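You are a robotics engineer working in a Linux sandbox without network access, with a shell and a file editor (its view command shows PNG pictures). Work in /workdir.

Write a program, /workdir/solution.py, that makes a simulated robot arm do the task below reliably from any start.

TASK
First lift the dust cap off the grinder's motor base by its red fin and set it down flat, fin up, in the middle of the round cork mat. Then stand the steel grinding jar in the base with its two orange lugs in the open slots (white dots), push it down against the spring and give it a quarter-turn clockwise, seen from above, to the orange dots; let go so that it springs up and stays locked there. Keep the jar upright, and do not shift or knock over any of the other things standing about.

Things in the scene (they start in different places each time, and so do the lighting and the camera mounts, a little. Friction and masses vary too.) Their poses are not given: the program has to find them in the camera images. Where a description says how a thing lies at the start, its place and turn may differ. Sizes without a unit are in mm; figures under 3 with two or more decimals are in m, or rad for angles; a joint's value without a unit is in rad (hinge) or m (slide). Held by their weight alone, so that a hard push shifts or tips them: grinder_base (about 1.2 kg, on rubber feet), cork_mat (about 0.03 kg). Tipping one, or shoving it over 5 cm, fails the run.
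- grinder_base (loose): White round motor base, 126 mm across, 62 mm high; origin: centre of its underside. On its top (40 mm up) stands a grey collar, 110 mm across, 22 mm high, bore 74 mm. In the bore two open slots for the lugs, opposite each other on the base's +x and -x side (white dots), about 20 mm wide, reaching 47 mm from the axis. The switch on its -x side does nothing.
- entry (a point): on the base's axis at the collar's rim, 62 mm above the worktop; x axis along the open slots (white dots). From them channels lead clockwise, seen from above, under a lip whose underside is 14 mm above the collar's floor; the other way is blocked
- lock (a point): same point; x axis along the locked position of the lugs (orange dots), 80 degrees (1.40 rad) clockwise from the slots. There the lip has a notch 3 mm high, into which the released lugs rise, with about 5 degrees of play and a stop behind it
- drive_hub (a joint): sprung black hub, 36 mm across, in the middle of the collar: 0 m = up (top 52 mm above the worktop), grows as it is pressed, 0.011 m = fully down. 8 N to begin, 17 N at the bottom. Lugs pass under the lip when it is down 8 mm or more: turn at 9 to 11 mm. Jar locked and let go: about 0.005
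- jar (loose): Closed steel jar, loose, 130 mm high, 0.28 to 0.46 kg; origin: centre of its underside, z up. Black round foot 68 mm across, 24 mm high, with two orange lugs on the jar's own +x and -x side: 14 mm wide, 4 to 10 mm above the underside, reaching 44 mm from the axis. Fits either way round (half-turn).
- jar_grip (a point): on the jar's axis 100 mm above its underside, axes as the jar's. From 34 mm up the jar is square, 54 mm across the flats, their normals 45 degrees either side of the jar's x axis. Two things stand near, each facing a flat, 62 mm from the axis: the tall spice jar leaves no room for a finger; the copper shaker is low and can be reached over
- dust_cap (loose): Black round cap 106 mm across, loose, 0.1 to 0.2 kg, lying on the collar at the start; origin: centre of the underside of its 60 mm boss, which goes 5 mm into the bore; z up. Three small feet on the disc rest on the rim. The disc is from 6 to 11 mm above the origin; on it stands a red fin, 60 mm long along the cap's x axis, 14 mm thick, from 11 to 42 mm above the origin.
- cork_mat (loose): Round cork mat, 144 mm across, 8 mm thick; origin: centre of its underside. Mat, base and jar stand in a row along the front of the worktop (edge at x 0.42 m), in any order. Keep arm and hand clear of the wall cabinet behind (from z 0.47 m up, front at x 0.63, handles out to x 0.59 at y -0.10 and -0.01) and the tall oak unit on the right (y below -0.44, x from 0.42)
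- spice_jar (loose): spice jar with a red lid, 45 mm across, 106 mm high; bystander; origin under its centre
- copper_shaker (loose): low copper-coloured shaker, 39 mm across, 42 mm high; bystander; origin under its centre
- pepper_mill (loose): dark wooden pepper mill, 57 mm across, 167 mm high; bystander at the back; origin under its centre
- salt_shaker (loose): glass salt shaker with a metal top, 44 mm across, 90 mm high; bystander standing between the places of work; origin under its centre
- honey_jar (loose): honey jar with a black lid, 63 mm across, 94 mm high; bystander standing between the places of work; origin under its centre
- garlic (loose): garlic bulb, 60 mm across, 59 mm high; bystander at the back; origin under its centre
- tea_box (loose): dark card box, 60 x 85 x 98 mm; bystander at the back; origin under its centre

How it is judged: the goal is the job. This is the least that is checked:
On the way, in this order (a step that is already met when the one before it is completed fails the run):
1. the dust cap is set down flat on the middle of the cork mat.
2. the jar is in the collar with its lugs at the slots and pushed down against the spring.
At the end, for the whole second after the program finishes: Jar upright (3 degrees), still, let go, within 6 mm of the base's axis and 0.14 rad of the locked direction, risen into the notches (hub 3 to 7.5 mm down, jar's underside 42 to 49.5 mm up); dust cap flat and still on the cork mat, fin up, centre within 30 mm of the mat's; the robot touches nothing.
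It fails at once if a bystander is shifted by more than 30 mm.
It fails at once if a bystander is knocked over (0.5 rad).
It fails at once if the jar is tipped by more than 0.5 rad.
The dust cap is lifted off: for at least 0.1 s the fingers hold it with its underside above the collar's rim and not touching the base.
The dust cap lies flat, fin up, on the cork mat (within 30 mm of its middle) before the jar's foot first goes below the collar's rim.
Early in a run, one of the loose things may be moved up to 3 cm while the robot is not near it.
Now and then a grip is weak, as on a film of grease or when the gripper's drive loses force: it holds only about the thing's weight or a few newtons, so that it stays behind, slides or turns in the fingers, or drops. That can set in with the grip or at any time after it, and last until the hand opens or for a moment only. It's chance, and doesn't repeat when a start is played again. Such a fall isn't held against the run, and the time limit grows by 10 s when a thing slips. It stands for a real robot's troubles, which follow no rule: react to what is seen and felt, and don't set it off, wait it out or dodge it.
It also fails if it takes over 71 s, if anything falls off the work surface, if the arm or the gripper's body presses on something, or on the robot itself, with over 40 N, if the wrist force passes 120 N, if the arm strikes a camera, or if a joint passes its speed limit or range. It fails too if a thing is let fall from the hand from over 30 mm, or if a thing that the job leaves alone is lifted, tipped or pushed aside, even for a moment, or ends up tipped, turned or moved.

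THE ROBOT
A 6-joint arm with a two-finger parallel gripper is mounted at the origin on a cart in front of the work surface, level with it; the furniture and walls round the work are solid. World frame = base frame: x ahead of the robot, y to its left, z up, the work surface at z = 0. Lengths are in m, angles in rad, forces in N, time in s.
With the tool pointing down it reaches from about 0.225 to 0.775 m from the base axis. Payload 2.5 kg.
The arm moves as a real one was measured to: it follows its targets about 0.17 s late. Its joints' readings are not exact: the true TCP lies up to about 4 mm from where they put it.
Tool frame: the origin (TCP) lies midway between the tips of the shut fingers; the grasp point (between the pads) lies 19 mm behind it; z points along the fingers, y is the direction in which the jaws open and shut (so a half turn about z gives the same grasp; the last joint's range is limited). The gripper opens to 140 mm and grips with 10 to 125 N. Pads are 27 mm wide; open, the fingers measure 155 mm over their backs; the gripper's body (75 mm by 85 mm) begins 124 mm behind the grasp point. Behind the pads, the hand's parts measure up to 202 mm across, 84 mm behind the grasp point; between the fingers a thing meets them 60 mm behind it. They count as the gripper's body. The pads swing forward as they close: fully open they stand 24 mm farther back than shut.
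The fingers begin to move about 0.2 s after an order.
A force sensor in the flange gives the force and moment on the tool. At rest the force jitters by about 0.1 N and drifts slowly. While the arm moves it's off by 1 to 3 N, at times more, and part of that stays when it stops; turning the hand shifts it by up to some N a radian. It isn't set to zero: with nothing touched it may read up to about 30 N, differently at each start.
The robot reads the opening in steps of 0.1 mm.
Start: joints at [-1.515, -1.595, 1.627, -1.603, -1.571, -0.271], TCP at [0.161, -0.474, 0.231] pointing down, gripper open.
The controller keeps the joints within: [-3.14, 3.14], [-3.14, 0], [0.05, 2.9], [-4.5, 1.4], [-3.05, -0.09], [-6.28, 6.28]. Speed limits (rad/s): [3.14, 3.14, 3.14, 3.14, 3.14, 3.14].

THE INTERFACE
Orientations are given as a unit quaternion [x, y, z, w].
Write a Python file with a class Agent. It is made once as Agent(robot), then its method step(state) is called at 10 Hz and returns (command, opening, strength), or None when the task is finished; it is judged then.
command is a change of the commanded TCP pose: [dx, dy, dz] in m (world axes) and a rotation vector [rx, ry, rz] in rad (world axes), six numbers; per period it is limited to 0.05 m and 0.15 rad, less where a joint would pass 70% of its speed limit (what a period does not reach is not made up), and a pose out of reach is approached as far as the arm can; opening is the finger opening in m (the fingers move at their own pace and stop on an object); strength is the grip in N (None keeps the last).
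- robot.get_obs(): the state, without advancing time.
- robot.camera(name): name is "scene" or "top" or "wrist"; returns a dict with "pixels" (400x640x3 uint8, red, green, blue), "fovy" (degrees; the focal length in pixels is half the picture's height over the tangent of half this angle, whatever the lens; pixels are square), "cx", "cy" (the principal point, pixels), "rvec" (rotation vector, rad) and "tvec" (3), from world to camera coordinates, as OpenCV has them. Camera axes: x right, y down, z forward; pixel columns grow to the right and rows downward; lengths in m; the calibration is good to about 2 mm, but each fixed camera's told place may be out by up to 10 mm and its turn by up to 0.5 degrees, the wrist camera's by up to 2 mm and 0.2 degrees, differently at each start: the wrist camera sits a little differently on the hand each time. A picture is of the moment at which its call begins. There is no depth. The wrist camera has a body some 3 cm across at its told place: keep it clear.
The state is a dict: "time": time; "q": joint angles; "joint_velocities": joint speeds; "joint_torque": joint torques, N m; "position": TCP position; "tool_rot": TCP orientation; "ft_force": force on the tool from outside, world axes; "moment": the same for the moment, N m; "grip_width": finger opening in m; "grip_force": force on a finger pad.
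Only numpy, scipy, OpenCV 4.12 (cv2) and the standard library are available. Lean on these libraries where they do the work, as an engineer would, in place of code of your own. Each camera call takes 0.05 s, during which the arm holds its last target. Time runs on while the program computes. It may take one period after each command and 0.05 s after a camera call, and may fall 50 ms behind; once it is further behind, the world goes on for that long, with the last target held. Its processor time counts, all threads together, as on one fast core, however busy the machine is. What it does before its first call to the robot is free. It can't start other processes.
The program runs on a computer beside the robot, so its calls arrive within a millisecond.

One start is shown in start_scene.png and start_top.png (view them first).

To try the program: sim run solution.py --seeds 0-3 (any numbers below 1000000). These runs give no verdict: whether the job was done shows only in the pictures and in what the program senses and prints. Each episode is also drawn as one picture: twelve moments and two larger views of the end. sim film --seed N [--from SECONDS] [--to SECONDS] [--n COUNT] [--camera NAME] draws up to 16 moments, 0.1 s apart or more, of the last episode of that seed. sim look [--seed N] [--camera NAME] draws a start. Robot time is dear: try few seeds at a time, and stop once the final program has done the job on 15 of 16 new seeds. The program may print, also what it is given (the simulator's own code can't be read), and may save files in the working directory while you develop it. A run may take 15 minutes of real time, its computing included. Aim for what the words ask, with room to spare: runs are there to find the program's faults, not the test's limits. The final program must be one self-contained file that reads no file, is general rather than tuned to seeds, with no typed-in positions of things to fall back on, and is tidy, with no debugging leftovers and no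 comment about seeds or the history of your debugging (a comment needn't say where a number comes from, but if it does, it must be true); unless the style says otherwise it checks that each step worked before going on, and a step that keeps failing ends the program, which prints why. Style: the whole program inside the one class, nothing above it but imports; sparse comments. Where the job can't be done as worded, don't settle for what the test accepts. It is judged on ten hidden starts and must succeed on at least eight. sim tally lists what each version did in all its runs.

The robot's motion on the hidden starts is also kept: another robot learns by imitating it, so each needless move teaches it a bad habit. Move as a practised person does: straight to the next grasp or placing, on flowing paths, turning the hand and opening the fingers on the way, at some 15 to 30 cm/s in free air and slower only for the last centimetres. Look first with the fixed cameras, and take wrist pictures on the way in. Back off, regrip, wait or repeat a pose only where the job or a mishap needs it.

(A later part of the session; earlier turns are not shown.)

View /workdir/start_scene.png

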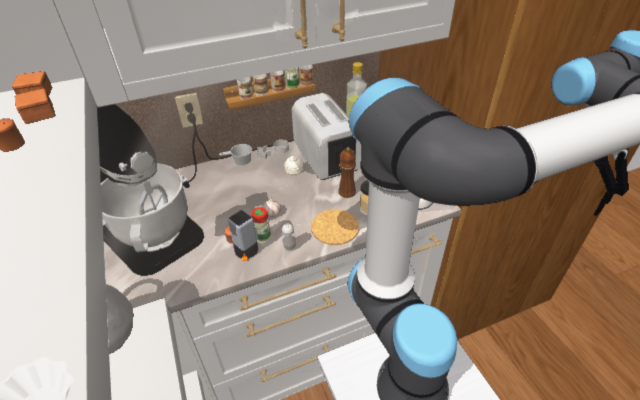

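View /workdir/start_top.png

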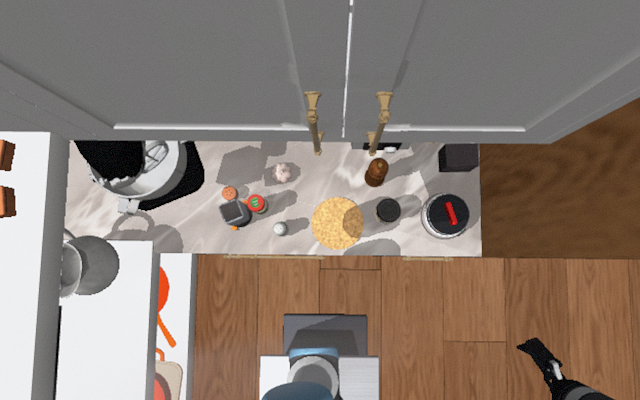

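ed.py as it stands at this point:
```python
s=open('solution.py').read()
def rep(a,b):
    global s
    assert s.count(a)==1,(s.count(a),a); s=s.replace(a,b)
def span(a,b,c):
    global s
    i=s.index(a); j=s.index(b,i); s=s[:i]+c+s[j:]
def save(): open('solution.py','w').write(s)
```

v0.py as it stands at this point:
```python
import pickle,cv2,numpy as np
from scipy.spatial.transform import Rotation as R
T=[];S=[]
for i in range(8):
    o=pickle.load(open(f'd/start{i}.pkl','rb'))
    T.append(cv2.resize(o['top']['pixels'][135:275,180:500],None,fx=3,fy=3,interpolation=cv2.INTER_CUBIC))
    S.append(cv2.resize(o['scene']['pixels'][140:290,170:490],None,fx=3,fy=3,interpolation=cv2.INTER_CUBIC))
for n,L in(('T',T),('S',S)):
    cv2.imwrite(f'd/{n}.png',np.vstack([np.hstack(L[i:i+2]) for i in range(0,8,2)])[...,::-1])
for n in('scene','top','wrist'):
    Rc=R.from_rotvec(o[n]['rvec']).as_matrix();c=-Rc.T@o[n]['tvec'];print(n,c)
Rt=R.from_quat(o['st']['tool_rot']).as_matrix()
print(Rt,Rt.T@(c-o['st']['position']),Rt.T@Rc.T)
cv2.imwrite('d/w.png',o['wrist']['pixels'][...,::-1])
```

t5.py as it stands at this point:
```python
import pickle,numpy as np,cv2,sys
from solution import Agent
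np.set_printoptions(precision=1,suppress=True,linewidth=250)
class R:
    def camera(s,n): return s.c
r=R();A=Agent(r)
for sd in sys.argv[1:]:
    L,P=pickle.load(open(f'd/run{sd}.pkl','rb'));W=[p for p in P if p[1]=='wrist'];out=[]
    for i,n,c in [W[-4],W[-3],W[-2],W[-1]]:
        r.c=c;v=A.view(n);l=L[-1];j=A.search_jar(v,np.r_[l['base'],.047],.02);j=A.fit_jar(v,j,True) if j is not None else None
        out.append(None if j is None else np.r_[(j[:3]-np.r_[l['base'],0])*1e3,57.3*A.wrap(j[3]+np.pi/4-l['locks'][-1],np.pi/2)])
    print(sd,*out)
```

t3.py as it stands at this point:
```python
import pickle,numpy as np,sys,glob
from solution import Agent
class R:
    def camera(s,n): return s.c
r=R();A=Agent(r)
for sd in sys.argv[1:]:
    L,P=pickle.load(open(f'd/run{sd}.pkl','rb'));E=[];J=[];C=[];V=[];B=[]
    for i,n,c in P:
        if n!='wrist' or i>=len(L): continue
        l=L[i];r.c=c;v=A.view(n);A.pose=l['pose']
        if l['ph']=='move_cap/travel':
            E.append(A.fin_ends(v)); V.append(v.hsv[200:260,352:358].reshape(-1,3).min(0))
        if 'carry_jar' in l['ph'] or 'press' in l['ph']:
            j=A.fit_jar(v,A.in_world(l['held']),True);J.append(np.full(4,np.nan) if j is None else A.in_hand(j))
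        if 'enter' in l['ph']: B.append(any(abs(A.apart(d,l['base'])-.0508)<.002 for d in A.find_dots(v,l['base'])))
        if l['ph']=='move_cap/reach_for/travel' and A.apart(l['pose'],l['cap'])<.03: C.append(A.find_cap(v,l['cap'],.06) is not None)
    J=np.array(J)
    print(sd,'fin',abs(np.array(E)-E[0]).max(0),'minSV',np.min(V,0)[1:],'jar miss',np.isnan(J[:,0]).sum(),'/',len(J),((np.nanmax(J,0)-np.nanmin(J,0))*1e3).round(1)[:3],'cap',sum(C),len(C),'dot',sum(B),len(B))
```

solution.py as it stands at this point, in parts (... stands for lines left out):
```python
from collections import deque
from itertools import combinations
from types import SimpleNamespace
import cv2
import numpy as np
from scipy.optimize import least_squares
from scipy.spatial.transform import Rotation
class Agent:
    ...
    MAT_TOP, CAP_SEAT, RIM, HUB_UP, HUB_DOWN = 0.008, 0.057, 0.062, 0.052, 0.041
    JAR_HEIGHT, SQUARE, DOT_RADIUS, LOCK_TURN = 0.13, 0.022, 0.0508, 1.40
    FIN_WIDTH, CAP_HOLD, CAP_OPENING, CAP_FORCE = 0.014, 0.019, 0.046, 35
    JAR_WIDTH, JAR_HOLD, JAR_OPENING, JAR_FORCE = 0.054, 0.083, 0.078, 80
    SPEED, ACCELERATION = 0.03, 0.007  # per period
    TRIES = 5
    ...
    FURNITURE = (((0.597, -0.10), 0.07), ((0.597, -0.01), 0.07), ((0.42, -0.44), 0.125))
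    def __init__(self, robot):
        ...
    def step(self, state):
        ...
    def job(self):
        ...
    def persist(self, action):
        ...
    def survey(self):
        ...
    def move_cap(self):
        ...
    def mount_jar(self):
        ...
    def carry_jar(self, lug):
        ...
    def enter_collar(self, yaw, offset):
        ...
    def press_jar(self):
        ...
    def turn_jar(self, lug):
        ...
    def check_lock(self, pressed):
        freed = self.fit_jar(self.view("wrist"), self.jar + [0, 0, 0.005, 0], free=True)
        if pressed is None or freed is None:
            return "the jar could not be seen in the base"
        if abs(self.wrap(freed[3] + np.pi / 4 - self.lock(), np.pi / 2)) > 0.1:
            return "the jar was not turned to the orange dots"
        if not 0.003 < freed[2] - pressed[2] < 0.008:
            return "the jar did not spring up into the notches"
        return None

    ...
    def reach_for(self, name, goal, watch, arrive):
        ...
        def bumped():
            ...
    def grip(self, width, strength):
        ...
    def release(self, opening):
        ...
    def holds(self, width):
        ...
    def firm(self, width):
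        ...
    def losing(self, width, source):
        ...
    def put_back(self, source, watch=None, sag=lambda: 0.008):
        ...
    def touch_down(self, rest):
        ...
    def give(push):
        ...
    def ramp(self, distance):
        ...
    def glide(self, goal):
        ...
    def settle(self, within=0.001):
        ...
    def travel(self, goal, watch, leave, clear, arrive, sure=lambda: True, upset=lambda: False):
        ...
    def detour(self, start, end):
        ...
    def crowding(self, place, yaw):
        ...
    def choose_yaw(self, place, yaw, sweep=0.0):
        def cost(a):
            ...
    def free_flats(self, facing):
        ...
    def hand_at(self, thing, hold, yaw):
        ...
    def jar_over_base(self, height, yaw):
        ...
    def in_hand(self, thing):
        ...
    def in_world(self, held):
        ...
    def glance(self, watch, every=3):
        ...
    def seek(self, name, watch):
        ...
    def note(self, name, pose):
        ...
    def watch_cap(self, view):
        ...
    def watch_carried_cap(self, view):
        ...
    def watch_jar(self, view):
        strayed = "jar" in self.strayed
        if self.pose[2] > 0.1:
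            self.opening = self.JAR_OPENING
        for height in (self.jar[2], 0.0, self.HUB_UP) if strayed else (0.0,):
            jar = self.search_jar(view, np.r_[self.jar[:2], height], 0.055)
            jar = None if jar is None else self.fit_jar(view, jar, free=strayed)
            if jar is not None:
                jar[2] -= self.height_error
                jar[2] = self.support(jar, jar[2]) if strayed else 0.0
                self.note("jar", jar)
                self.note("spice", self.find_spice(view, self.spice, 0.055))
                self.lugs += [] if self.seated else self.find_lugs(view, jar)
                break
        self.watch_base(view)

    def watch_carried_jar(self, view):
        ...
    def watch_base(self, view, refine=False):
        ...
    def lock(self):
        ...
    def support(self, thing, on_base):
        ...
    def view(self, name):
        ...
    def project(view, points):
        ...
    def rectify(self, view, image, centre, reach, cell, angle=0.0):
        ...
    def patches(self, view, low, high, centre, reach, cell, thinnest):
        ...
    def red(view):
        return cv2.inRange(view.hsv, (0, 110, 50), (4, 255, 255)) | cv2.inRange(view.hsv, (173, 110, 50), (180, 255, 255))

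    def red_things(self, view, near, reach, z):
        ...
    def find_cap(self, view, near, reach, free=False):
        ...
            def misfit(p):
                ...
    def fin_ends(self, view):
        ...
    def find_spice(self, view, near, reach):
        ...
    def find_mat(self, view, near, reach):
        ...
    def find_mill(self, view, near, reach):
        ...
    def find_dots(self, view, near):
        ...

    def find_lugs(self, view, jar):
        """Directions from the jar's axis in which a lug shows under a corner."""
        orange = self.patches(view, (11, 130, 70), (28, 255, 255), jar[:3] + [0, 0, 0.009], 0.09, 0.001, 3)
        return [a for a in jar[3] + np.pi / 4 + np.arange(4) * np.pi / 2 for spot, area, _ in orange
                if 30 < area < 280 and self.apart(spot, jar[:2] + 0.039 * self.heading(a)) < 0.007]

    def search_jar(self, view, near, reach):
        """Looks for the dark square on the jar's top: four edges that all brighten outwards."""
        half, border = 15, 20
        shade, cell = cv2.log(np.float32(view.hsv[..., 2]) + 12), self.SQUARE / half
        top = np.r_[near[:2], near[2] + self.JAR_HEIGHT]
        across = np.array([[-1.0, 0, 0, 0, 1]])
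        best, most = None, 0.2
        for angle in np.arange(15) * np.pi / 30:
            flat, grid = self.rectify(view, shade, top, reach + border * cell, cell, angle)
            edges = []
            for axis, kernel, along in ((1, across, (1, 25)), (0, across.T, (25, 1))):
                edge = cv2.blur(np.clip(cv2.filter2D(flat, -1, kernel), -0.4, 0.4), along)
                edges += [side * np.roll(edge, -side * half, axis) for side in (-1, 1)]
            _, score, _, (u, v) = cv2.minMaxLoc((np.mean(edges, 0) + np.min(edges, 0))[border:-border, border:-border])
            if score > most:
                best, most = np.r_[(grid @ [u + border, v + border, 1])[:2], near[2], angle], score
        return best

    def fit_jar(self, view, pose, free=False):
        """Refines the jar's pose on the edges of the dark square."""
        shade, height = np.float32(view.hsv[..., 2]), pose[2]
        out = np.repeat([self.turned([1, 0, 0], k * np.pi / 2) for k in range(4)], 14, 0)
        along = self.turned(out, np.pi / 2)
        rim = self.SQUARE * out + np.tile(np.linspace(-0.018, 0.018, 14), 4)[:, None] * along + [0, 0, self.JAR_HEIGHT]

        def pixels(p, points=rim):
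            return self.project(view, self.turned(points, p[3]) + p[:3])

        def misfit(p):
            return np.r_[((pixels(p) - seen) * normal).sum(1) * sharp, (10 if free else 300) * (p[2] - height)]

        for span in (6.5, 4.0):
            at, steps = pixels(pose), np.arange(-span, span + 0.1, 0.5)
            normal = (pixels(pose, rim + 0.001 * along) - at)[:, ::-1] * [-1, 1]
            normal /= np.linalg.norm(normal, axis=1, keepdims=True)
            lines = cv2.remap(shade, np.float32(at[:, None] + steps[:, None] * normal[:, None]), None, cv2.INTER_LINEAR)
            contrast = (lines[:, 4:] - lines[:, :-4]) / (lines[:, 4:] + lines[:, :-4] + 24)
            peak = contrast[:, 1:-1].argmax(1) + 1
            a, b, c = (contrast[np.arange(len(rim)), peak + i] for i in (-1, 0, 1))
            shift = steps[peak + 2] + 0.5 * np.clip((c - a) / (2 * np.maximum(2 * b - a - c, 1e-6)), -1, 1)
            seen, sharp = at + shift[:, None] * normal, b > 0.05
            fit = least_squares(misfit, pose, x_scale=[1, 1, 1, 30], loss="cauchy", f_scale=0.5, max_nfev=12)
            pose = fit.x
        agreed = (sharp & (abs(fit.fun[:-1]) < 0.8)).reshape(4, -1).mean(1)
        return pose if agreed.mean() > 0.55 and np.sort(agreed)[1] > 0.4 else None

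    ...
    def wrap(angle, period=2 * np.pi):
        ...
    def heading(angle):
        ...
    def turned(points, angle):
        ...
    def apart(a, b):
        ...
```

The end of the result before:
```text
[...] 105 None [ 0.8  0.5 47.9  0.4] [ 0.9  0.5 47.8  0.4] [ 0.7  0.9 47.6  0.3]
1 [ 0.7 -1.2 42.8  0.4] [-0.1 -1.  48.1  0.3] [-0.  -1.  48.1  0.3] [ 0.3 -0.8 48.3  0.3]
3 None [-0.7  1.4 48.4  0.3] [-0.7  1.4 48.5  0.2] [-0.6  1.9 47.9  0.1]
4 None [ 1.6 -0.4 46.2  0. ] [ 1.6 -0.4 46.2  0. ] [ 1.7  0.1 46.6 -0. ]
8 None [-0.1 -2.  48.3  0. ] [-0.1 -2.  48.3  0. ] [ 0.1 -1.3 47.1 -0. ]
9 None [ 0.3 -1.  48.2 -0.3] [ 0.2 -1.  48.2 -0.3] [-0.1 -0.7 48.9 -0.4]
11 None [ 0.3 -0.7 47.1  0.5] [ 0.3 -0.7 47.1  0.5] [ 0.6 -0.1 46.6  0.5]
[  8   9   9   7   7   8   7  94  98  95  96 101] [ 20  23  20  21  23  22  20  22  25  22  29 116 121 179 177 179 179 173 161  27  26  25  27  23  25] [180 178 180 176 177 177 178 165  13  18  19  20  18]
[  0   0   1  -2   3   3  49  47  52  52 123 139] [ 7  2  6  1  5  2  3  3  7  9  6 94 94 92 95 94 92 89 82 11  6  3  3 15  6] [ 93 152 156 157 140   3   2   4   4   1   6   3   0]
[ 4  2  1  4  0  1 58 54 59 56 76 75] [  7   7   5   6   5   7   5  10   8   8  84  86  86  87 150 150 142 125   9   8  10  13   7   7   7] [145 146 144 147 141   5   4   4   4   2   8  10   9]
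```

```bash
cd /workdir; python3 - <<'E'
from ed import *
rep('''        return cv2.inRange(view.hsv, (0, 110, 50), (4, 255, 255)) | cv2.inRange(view.hsv, (173, 110, 50), (180, 255, 255))
''','''        hue = cv2.inRange(view.hsv, (0, 110, 0), (4, 255, 255)) | cv2.inRange(view.hsv, (173, 110, 0), (180, 255, 255))
        return hue * (cv2.subtract(view.rgb[..., 0], view.rgb[..., 1]) > 34)
''')
rep('''        freed = self.fit_jar(self.view("wrist"), self.jar + [0, 0, 0.005, 0], free=True)
''','''        freed = self.find_jar(self.view("wrist"), self.jar + [0, 0, 0.005, 0], 0.012, free=True)
''')
rep('''            jar = self.search_jar(view, np.r_[self.jar[:2], height], 0.055)
            jar = None if jar is None else self.fit_jar(view, jar, free=strayed)
''','''            jar = self.find_jar(view, np.r_[self.jar[:2], height], 0.055, free=strayed)
''')
rep('''    def search_jar(''','''    def find_jar(self, view, near, reach, free):
        rough = self.search_jar(view, near, reach)
        return None if rough is None else self.fit_jar(view, rough, free)

    def search_jar(''')
rep("def fit_jar(self, view, pose, free=False)","def fit_jar(self, view, pose, free)")
save()
E
cat > t6.py <<'E'
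import pickle,numpy as np,glob
from solution import Agent
class R:
    def camera(s,n): return s.c
r=R();bad=0
for i in range(40):
    r.c=pickle.load(open(f'd/start{i}.pkl','rb'))['top'];A=Agent(r);A.survey()
    if abs(A.apart(A.jar,A.spice)-.062)>.004 or len(A.obstacles)!=4 or (A.lugs and np.ptp(np.cos(2*(np.array(A.lugs)-A.lugs[0])))>.1): print('odd',i)
for sd in (0,2,5,6,7,12,13,14,15,16,17,18,20,27,33,36,100,101,102,103,104,105):
    L,P=pickle.load(open(f'd/run{sd}.pkl','rb'))
    k=[i for i,l in enumerate(L) if l['ph'].startswith('mount_jar')][0]
    r.c=[c for i,n,c in P if i==k and n=='wrist'][0];s=A.find_cap(A.view('wrist'),L[k]['cap'],.05);f=A.find_cap(A.view('wrist'),L[k]['cap'],.05,True)
    E=[]
    for i,n,c in P:
        if n=='wrist' and i<len(L) and L[i]['ph'] in('move_cap/travel','move_cap/put_back') and (sd!=14 or 13<L[i]['st']['time']<15):
            r.c=c;A.pose=L[i]['pose'];E.append(A.fin_ends(A.view(n)))
    g=[l for l in L if l['ph']=='mount_jar/grip'][0];v=np.sign(np.sin(2*(np.array(g['lugs'])-g['pose'][3])))
    print(sd,'cap-mat %.1f freez %.1f'%(A.apart(s,L[k]['mat'])*1e3,f[2]*1e3),abs(np.array(E)-E[0]).max(0),'lug votes',(v>0).sum(),(v<0).sum())
E
python3 t6.py; sed -n 1,420p solution.py; awk 'length>125' solution.py
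```

```text
0 cap-mat 0.9 freez 6.6 [0 0] lug votes 0 10
2 cap-mat 0.3 freez 5.5 [0 0] lug votes 7 0
5 cap-mat 0.7 freez 4.7 [0 0] lug votes 6 0
6 cap-mat 0.5 freez 7.0 [0 0] lug votes 0 6
7 cap-mat 0.8 freez 6.4 [0 0] lug votes 0 6
12 cap-mat 0.6 freez 6.4 [0 0] lug votes 0 6
13 cap-mat 0.8 freez 6.7 [0 0] lug votes 8 0
14 cap-mat 4.8 freez 6.4 [0 0] lug votes 5 0
15 cap-mat 2.5 freez 7.1 [0 0] lug votes 0 5
16 cap-mat 0.7 freez 6.4 [0 0] lug votes 5 0
17 cap-mat 1.0 freez 7.4 [0 0] lug votes 7 0
18 cap-mat 0.1 freez 6.2 [0 0] lug votes 6 0
20 cap-mat 0.5 freez 6.8 [1 0] lug votes 6 0
27 cap-mat 1.0 freez 5.3 [0 0] lug votes 6 0
33 cap-mat 0.5 freez 6.1 [0 0] lug votes 6 0
36 cap-mat 0.4 freez 4.7 [0 1] lug votes 0 9
100 cap-mat 0.7 freez 5.4 [1 1] lug votes 0 9
101 cap-mat 0.3 freez 6.7 [0 0] lug votes 6 0
102 cap-mat 2.0 freez 3.4 [0 0] lug votes 0 7
103 cap-mat 0.4 freez 4.6 [0 1] lug votes 0 7
104 cap-mat 1.1 freez 5.9 [0 0] lug votes 0 11
105 cap-mat 1.2 freez 5.9 [0 1] lug votes 7 0
from collections import deque
from itertools import combinations
from types import SimpleNamespace

import cv2
import numpy as np
from scipy.optimize import least_squares
from scipy.spatial.transform import Rotation


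class Agent:
    """Uncaps the grinder and locks its jar in. Poses are (x, y, z, yaw); the hand always points down."""

    MAT_TOP, CAP_SEAT, RIM, HUB_UP, HUB_DOWN = 0.008, 0.057, 0.062, 0.052, 0.041
    JAR_HEIGHT, SQUARE, DOT_RADIUS, LOCK_TURN = 0.13, 0.022, 0.0508, 1.40
    FIN_WIDTH, CAP_HOLD, CAP_OPENING, CAP_FORCE = 0.014, 0.019, 0.046, 35
    JAR_WIDTH, JAR_HOLD, JAR_OPENING, JAR_FORCE = 0.054, 0.083, 0.078, 80
    SPEED, ACCELERATION = 0.03, 0.007  # per period
    TRIES = 5
    # The cabinet's handles and the oak unit's corner, with the berth the tool's axis gives them.
    FURNITURE = (((0.597, -0.10), 0.07), ((0.597, -0.01), 0.07), ((0.42, -0.44), 0.125))

    def __init__(self, robot):
        cv2.setNumThreads(1)
        self.robot = robot
        self.state = self.pose = self.target = None
        self.opening, self.strength = self.CAP_OPENING, self.CAP_FORCE
        self.unwatched = 0
        self.forces = deque(maxlen=7)
        self.obstacles = list(self.FURNITURE)
        self.cap = self.mat = self.jar = self.spice = self.base = None
        self.locks, self.lugs = [], []
        self.sighted, self.strayed = set(), set()
        self.held = self.fin_rows = self.idle = None
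        self.height_error = 0.0
        self.slid = self.seated = False
        self.plan = self.job()

    def step(self, state):
        self.state = state
        self.unwatched += 1
        self.forces.append(np.array(state["ft_force"]))
        axes = Rotation.from_quat(state["tool_rot"]).as_matrix()
        self.pose = np.r_[state["position"], np.arctan2(axes[1, 0], axes[0, 0])]
        if self.target is None:
            self.target = self.pose.copy()
        self.pose[3] = self.target[3] + self.wrap(self.pose[3] - self.target[3])
        try:
            wanted = next(self.plan)
        except StopIteration:
            return None
        except RuntimeError as reason:
            print("Stopped:", reason)
            return None
        change = wanted - self.target
        change /= max(1.0, np.linalg.norm(change[:3]) / 0.049, abs(change[3]) / 0.145)
        self.target = self.target + change
        return [*change[:3], 0.0, 0.0, change[3]], self.opening, self.strength

    # The job

    def job(self):
        self.survey()
        yield from self.persist(self.move_cap)
        yield from self.persist(self.mount_jar)
        yield from self.glide(self.target + [0, 0, 0.065, 0])
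        yield from self.settle()
        print("Done: the cap is on the mat and the jar is locked.")

    def persist(self, action):
        for _ in range(self.TRIES):
            trouble = yield from action()
            if trouble is None:
                return
            print(f"At {self.state['time']:.1f} s {trouble}.")
        raise RuntimeError(f"after {self.TRIES} tries {trouble}")

    def survey(self):
        view = self.view("top")
        worktop, reach = np.array([0.55, 0.0, self.CAP_SEAT]), np.array([0.15, 0.44])
        self.cap = self.find_cap(view, worktop, reach)
        self.mat = self.find_mat(view, worktop, reach)
        self.spice = self.find_spice(view, worktop, reach)
        if self.spice is not None:
            self.jar = self.search_jar(view, np.r_[self.spice, 0.0], 0.095)
        for name in ("cap", "mat", "spice", "jar"):
            if getattr(self, name) is None:
                raise RuntimeError(f"the top camera does not show the {name}")
        self.base = self.cap[:2].copy()
        self.lugs += self.find_lugs(view, self.jar)
        self.obstacles += [(spot, 0.11) for spot in self.find_mill(view, worktop + [0.08, 0, 0], reach)]

    def move_cap(self):
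        self.opening = self.CAP_OPENING
        if "cap" in self.strayed:
            yield from self.seek("cap", self.watch_cap)
        yaw = self.choose_yaw(self.cap, self.cap[3])
        if not (yield from self.reach_for("cap", lambda: self.hand_at(self.cap, self.CAP_HOLD, yaw),
                                          self.watch_cap, arrive=0.135)):
            return "the hand did not get to the cap"
        if not (yield from self.grip(self.FIN_WIDTH, self.CAP_FORCE)):
            return "the grip on the cap was not firm"

        source, home = self.target.copy(), self.cap.copy()
        self.fin_rows, self.slid = self.fin_ends(self.view("wrist")), False
        yaw = min(source[3] + np.arange(-15, 16) / 10, key=lambda a: abs(a - source[3]) + self.crowding(self.mat, a))
        rest = self.MAT_TOP + source[2] - home[2]
        if self.apart(home, self.mat) < 0.06:
            leave, clear = source[2] + 0.012, source[2] + 0.03
        else:
            passes_jar = min(home[1], self.mat[1]) - 0.1 < self.jar[1] < max(home[1], self.mat[1]) + 0.1
            clear = 0.175 if passes_jar else 0.15
            leave = 0.11 if self.apart(home, self.base) < 0.02 else clear - 0.02
        arrived = yield from self.travel(
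            lambda: np.r_[self.mat[:2], rest + (0.022 if self.slid else 0.004), yaw], self.watch_carried_cap,
            leave, clear, arrive=min(0.085, leave), upset=lambda: self.losing(self.FIN_WIDTH, source))
        self.strayed.add("cap")
        if not arrived:
            if self.holds(self.FIN_WIDTH):
                yield from self.put_back(source)
            self.cap = np.r_[self.pose[:2], home[2] / 2, self.pose[3]]
            yield from self.release(self.CAP_OPENING)
            return "the cap slipped"
        yield from self.touch_down(rest)
        yield from self.release(self.CAP_OPENING)
        if not self.locks:
            self.watch_base(self.view("top"))

        self.cap = np.r_[self.pose[:2], self.MAT_TOP, self.pose[3]]
        seen = self.find_cap(self.view("wrist"), self.cap, 0.05)
        if seen is None:
            yield from self.seek("cap", self.watch_cap)
            seen = self.cap
        if self.apart(seen, self.mat) > 0.018 or abs(seen[2] - self.MAT_TOP) > 0.012:
            return "the cap was not lying in the middle of the mat"
        return None

    def mount_jar(self):
        if "jar" in self.strayed:
            yield from self.seek("jar", self.watch_jar)
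        yaw = self.choose_yaw(self.jar, self.free_flats(self.target[3])[3])
        if not (yield from self.reach_for("jar", lambda: self.hand_at(self.free_flats(yaw), self.JAR_HOLD, yaw),
                                          self.watch_jar, arrive=0.15)):
            return "the hand did not get to the jar"
        if not self.locks:
            self.watch_base(self.view("top"))
        if not self.locks or not self.lugs:
            yield from self.travel(lambda: np.r_[self.base, 0.17, yaw], self.watch_jar, leave=0.14, clear=0.17, arrive=0.17)
            return "the base's dots or the jar's lugs had not been seen"
        self.strayed.add("jar")
        if not (yield from self.grip(self.JAR_WIDTH, self.JAR_FORCE)):
            return "the grip on the jar was not firm"

        seen = self.fit_jar(self.view("wrist"), self.jar, free=True)
        if seen is not None:
            self.height_error = seen[2] - self.jar[2]
            self.jar = seen - [0, 0, self.height_error, 0]
        self.held, self.slid = self.in_hand(self.jar), False
        lug = np.copysign(np.pi / 4, np.sin(2 * (np.array(self.lugs) - self.pose[3])).sum())
        trouble = None if self.seated else (yield from self.carry_jar(lug))
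        trouble = trouble or (yield from self.press_jar()) or (yield from self.turn_jar(lug))
        self.jar, self.lugs = self.in_world(self.held), [self.pose[3] + lug]
        pressed = self.fit_jar(self.view("wrist"), self.jar, free=True)
        yield from self.release(self.JAR_OPENING)
        return trouble or self.check_lock(pressed)

    def carry_jar(self, lug):
        source = self.target.copy()
        yaw = self.choose_yaw(self.base, self.lock() + self.LOCK_TURN - lug, self.LOCK_TURN)
        leave, clear = (0.066, 0.072) if self.apart(source, self.base) < 0.03 else (0.105, 0.13)
        arrived = yield from self.travel(
            lambda: self.jar_over_base(self.RIM + 0.007, yaw), self.watch_carried_jar,
            leave=leave + self.JAR_HOLD, clear=clear + self.JAR_HOLD, arrive=0.1 + self.JAR_HOLD,
            upset=lambda: self.losing(self.JAR_WIDTH, source))
        if not arrived:
            if self.holds(self.JAR_WIDTH):
                yield from self.put_back(source, self.watch_carried_jar, lambda: -self.held[2] - self.JAR_HOLD)
            return "the jar slipped"
        # A jar that has swung in the fingers has its foot off along the hand's x axis.
        for lean in (0.0, 0.003, -0.003, 0.006, -0.006):
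            if (yield from self.enter_collar(yaw, np.r_[lean * self.heading(yaw), 0, 0])):
                self.seated = True
                return "the jar needed a fresh grip" if self.slid or lean else None
            if not self.holds(self.JAR_WIDTH):
                return "the jar slipped"
            print(f"At {self.state['time']:.1f} s the jar caught on the rim.")
            yield from self.glide(self.jar_over_base(self.RIM + 0.007, yaw))
            yield from self.settle()
        raise RuntimeError("the jar does not go into the collar")

    def enter_collar(self, yaw, offset):
        idle, height = np.median(self.forces, 0), self.RIM + 0.007
        for _ in range(30):
            self.glance(self.watch_carried_jar, 2)
            if not self.holds(self.JAR_WIDTH):
                break
            if self.pose[2] + self.held[2] < self.HUB_UP + 0.003:
                return True
            if self.forces[-1][2] - idle[2] > 10:
                break
            if height < self.RIM or self.apart(self.pose, self.jar_over_base(height, yaw) + offset) < 0.002:
                height = max(height - 0.0025, self.HUB_UP - 0.004)
            yield self.jar_over_base(height, yaw) + offset
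        yield self.pose
        return False

    def press_jar(self):
        self.idle = np.median(self.forces, 0)
        for _ in range(50):
            self.glance(self.watch_carried_jar)
            height, push = self.pose[2] + self.held[2], self.forces[-1] - self.idle
            if not self.firm(self.JAR_WIDTH) or self.held[2] + self.JAR_HOLD > 0.008 or height < self.HUB_DOWN - 0.006:
                return "the jar slipped while being pressed"
            if push[2] > 21 and height < self.HUB_DOWN + 0.005:
                yield np.r_[self.target[:2], self.pose[2] - 0.0002, self.target[3]]
                return None
            if push[2] > 32:
                break
            pace = 0.002 if self.target[2] + self.held[2] > self.HUB_DOWN + 0.003 else 0.0006
            yield self.target + np.r_[self.give(push), -pace, 0]
        yield self.pose
        return "the jar would not go down"

    def turn_jar(self, lug):
        start, shift, slack = self.target.copy(), np.zeros(2), 0
        turn = self.wrap(self.lock() - lug - start[3] + self.LOCK_TURN / 2, np.pi) - self.LOCK_TURN / 2
        for share in np.r_[self.ramp(0.3 * abs(turn)), 1, 1]:
            push = self.forces[-1] - self.idle
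            slack = slack + 1 if push[2] < 7 else 0
            if slack > 1 or not self.firm(self.JAR_WIDTH):
                yield from self.settle()
                return "the jar slipped while being turned"
            shift += self.give(push)
            yield start + np.r_[shift, 0, share * turn]
        return None

    def check_lock(self, pressed):
        freed = self.find_jar(self.view("wrist"), self.jar + [0, 0, 0.005, 0], 0.012, free=True)
        if pressed is None or freed is None:
            return "the jar could not be seen in the base"
        if abs(self.wrap(freed[3] + np.pi / 4 - self.lock(), np.pi / 2)) > 0.1:
            return "the jar was not turned to the orange dots"
        if not 0.003 < freed[2] - pressed[2] < 0.008:
            return "the jar did not spring up into the notches"
        return None

    # Handling

    def reach_for(self, name, goal, watch, arrive):
        idle = self.forces[-1][2]

        def bumped():
            return self.forces[-1][2] - idle > 15

        if name in self.strayed and self.apart(goal(), self.target) < 0.008 and abs(goal()[3] - self.target[3]) < 0.3:
            yield from self.glide(goal())
        else:
            self.sighted.discard(name)
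            if not (yield from self.travel(goal, watch, leave=0.14 if name in self.strayed else 0.085, clear=0.165,
                                           arrive=arrive, sure=lambda: name in self.sighted, upset=bumped)):
                self.strayed.add(name)
                yield from self.glide(np.r_[self.target[:2], 0.18, self.target[3]])
                return False
        yield from self.settle(0.004)
        return True

    def grip(self, width, strength):
        opening, self.opening, self.strength = self.opening, 0.0, strength
        for tick in range(10):
            before = self.state["grip_width"]
            yield self.target
            if self.firm(width):
                return True
            if tick > 4 and before == self.state["grip_width"]:
                break
        yield from self.release(opening)
        return False

    def release(self, opening):
        self.opening = opening
        for _ in range(12):
            yield self.target
            if self.state["grip_width"] > opening - 0.002:
                return
        raise RuntimeError("the fingers do not open")

    def holds(self, width):
        return self.state["grip_width"] > width - 0.006

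    def firm(self, width):
        return abs(self.state["grip_width"] - width) < 0.004 and self.state["grip_force"] > 0.8 * self.strength

    def losing(self, width, source):
        """The load is gone, or is slipping while it can still be put back where it stood."""
        return not self.holds(width) or ((self.slid or not self.firm(width)) and self.apart(self.target, source) < 0.035)

    def put_back(self, source, watch=None, sag=lambda: 0.008):
        yield np.r_[source[:2], self.target[2], source[3]]
        yield from self.settle(0.004)
        if watch:
            watch(self.view("wrist"))
        rest = source[2] + sag()
        yield from self.glide(np.r_[source[:2], min(rest + 0.008, self.target[2]), source[3]])
        yield from self.touch_down(rest)

    def touch_down(self, rest):
        idle = np.median(self.forces, 0)[2]
        while self.forces[-1][2] - idle < 3.5 and self.pose[2] > rest - 0.008 and self.state["grip_width"] > 0.005:
            yield self.target - [0, 0, 0.002 if self.target[2] > rest + 0.005 else 0.0008, 0]
        yield np.r_[self.target[:2], self.pose[2], self.target[3]]

    @staticmethod
    def give(push):
        side = np.linalg.norm(push[:2])
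        return push[:2] / max(side, 1) * np.clip((side - 4) * 2e-5, 0, 0.0004)

    # Motion

    def ramp(self, distance):
        """The share of a move that is done after each period."""
        distance = max(distance, 1e-4)
        rise = min(self.SPEED / self.ACCELERATION, np.sqrt(distance / self.ACCELERATION))
        ticks = np.arange(np.ceil(distance / (self.ACCELERATION * rise) + rise)) + 0.5
        speed = np.minimum(np.minimum(ticks, ticks[::-1]), rise)
        return np.cumsum(speed) / speed.sum()

    def glide(self, goal):
        start = self.target.copy()
        for share in self.ramp(2 * np.linalg.norm((goal - start) * [1, 1, 1, 0.15])):
            yield start + share * (goal - start)

    def settle(self, within=0.001):
        for _ in range(6):
            if np.linalg.norm((self.pose - self.target) * [1, 1, 1, 0.05]) < within:
                return
            yield self.target

    def travel(self, goal, watch, leave, clear, arrive, sure=lambda: True, upset=lambda: False):
        """One arch to a goal that the pictures keep correcting. It moves sideways from the height leave,
        crosses at clear, and is over the goal again at arrive; it only comes down once sure of the goal."""
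        start, aim = self.target.copy(), goal()
        clear = max(clear, start[2], aim[2]) + 1e-4
        bow = self.detour(start[:2], aim[:2])
        up, down = self.ramp(clear - start[2]), self.ramp(1.4 * (clear - aim[2]))
        over = self.ramp(max(np.hypot(self.apart(start, aim), 3 * np.linalg.norm(bow)), 0.25 * abs(aim[3] - start[3])))
        over = np.r_[np.zeros(np.searchsorted(up, (leave - start[2]) / (clear - start[2]))), over]
        descent = max(len(over) - np.searchsorted(down, (clear - arrive) / (clear - aim[2])), len(up))
        tick = 0
        while tick < max(descent + len(down), len(over)):
            self.glance(watch)
            if upset() or descent > len(over) + 12:
                while self.target[2] < self.pose[2]:
                    yield np.r_[self.target[:2], self.pose[2] + 0.004, self.target[3]]
                return False
            error = goal() - aim
            size = np.linalg.norm(error * [1, 1, 1, 0.1])
            aim += error * 0.008 / max(size, 0.016)
            if tick == descent and not (sure() and size < 0.016):
                descent += 1
            share = over[min(tick, len(over) - 1)]
            pose = start + share * (aim - start)
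            pose[:2] += 4 * share * (1 - share) * bow
            pose[2] = start[2] + up[min(tick, len(up) - 1)] * (clear - start[2])
            if tick >= descent:
                pose[2] += down[min(tick - descent, len(down) - 1)] * (aim[2] - clear)
            tick += 1
            yield pose
        return True

    def detour(self, start, end):
        """The least bow towards the robot that keeps a path clear of the tall obstacles."""
        length = self.apart(start, end)
        side = np.array([start[1] - end[1], end[0] - start[0]]) / max(length, 1e-6)
        side *= -np.sign(side @ start)
        share = np.linspace(0, 1, 40)[:, None]
        for depth in np.linspace(0, min(0.07, length / 4), 15):
            path = start + share * (end - start) + 4 * share * (1 - share) * depth * side
            gaps = [(np.linalg.norm(path - spot, axis=1), berth) for spot, berth in self.obstacles]
            if all(gap.min() > min(berth, gap[0], gap[-1]) - 0.002 for gap, berth in gaps):
                break
        return depth * side

    def crowding(self, place, yaw):
        """A cost for bringing the wrist camera near the oak unit."""
        return 200 * max(0.0, -0.395 - place[1] - self.turned([0.069, 0.02, 0], yaw)[1])

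    def choose_yaw(self, place, yaw, sweep=0.0):
        def cost(a):
            crowding = max(self.crowding(place, b) for b in np.linspace(a, a - sweep, 8))
            return abs(a - self.target[3]) + 0.3 * abs(a - sweep / 2) + crowding + 100 * (abs(a - sweep) > 5.3)

        return min(self.wrap(yaw, np.pi) + np.pi * np.arange(-1, 2), key=cost)

    def free_flats(self, facing):
        """The jar's pose, turned so that a grip across its y axis keeps the fingers off the spice jar."""
        if self.jar[2] < 0.03 and self.apart(self.jar, self.spice) < 0.11:
            facing = np.arctan2(*(self.spice - self.jar[:2])[::-1])
        return np.r_[self.jar[:3], facing + self.wrap(self.jar[3] - facing, np.pi / 2)]

    def hand_at(self, thing, hold, yaw):
        return np.r_[thing[:2], thing[2] + hold, yaw + self.wrap(thing[3] - yaw, np.pi)]

    def jar_over_base(self, height, yaw):
        return np.r_[np.r_[self.base, height] - self.turned(self.held[:3], yaw), yaw]

    def in_hand(self, thing):
        return np.r_[self.turned(thing[:3] - self.pose[:3], -self.pose[3]), thing[3] - self.pose[3]]

    def in_world(self, held):
        return self.pose + np.r_[self.turned(held[:3], self.pose[3]), held[3]]

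    # Keeping track of things

    def glance(self, watch, every=3):
        if self.unwatched >= every:
            watch(self.view("wrist"))

    def seek(self, name, watch):
        """Finds a thing again after a mishap: from here, from higher up, then from in front of the worktop."""
        self.sighted.discard(name)
        _, _, stats, centres = cv2.connectedComponentsWithStats(cv2.morphologyEx(np.uint8(flat > 127), cv2.MORPH_OPEN, brush))
        return [spot for spot, area, extent in brown if 1600 < area < 4400 and extent < 100 and self.apart(spot, self.mat) > 0.08]
```

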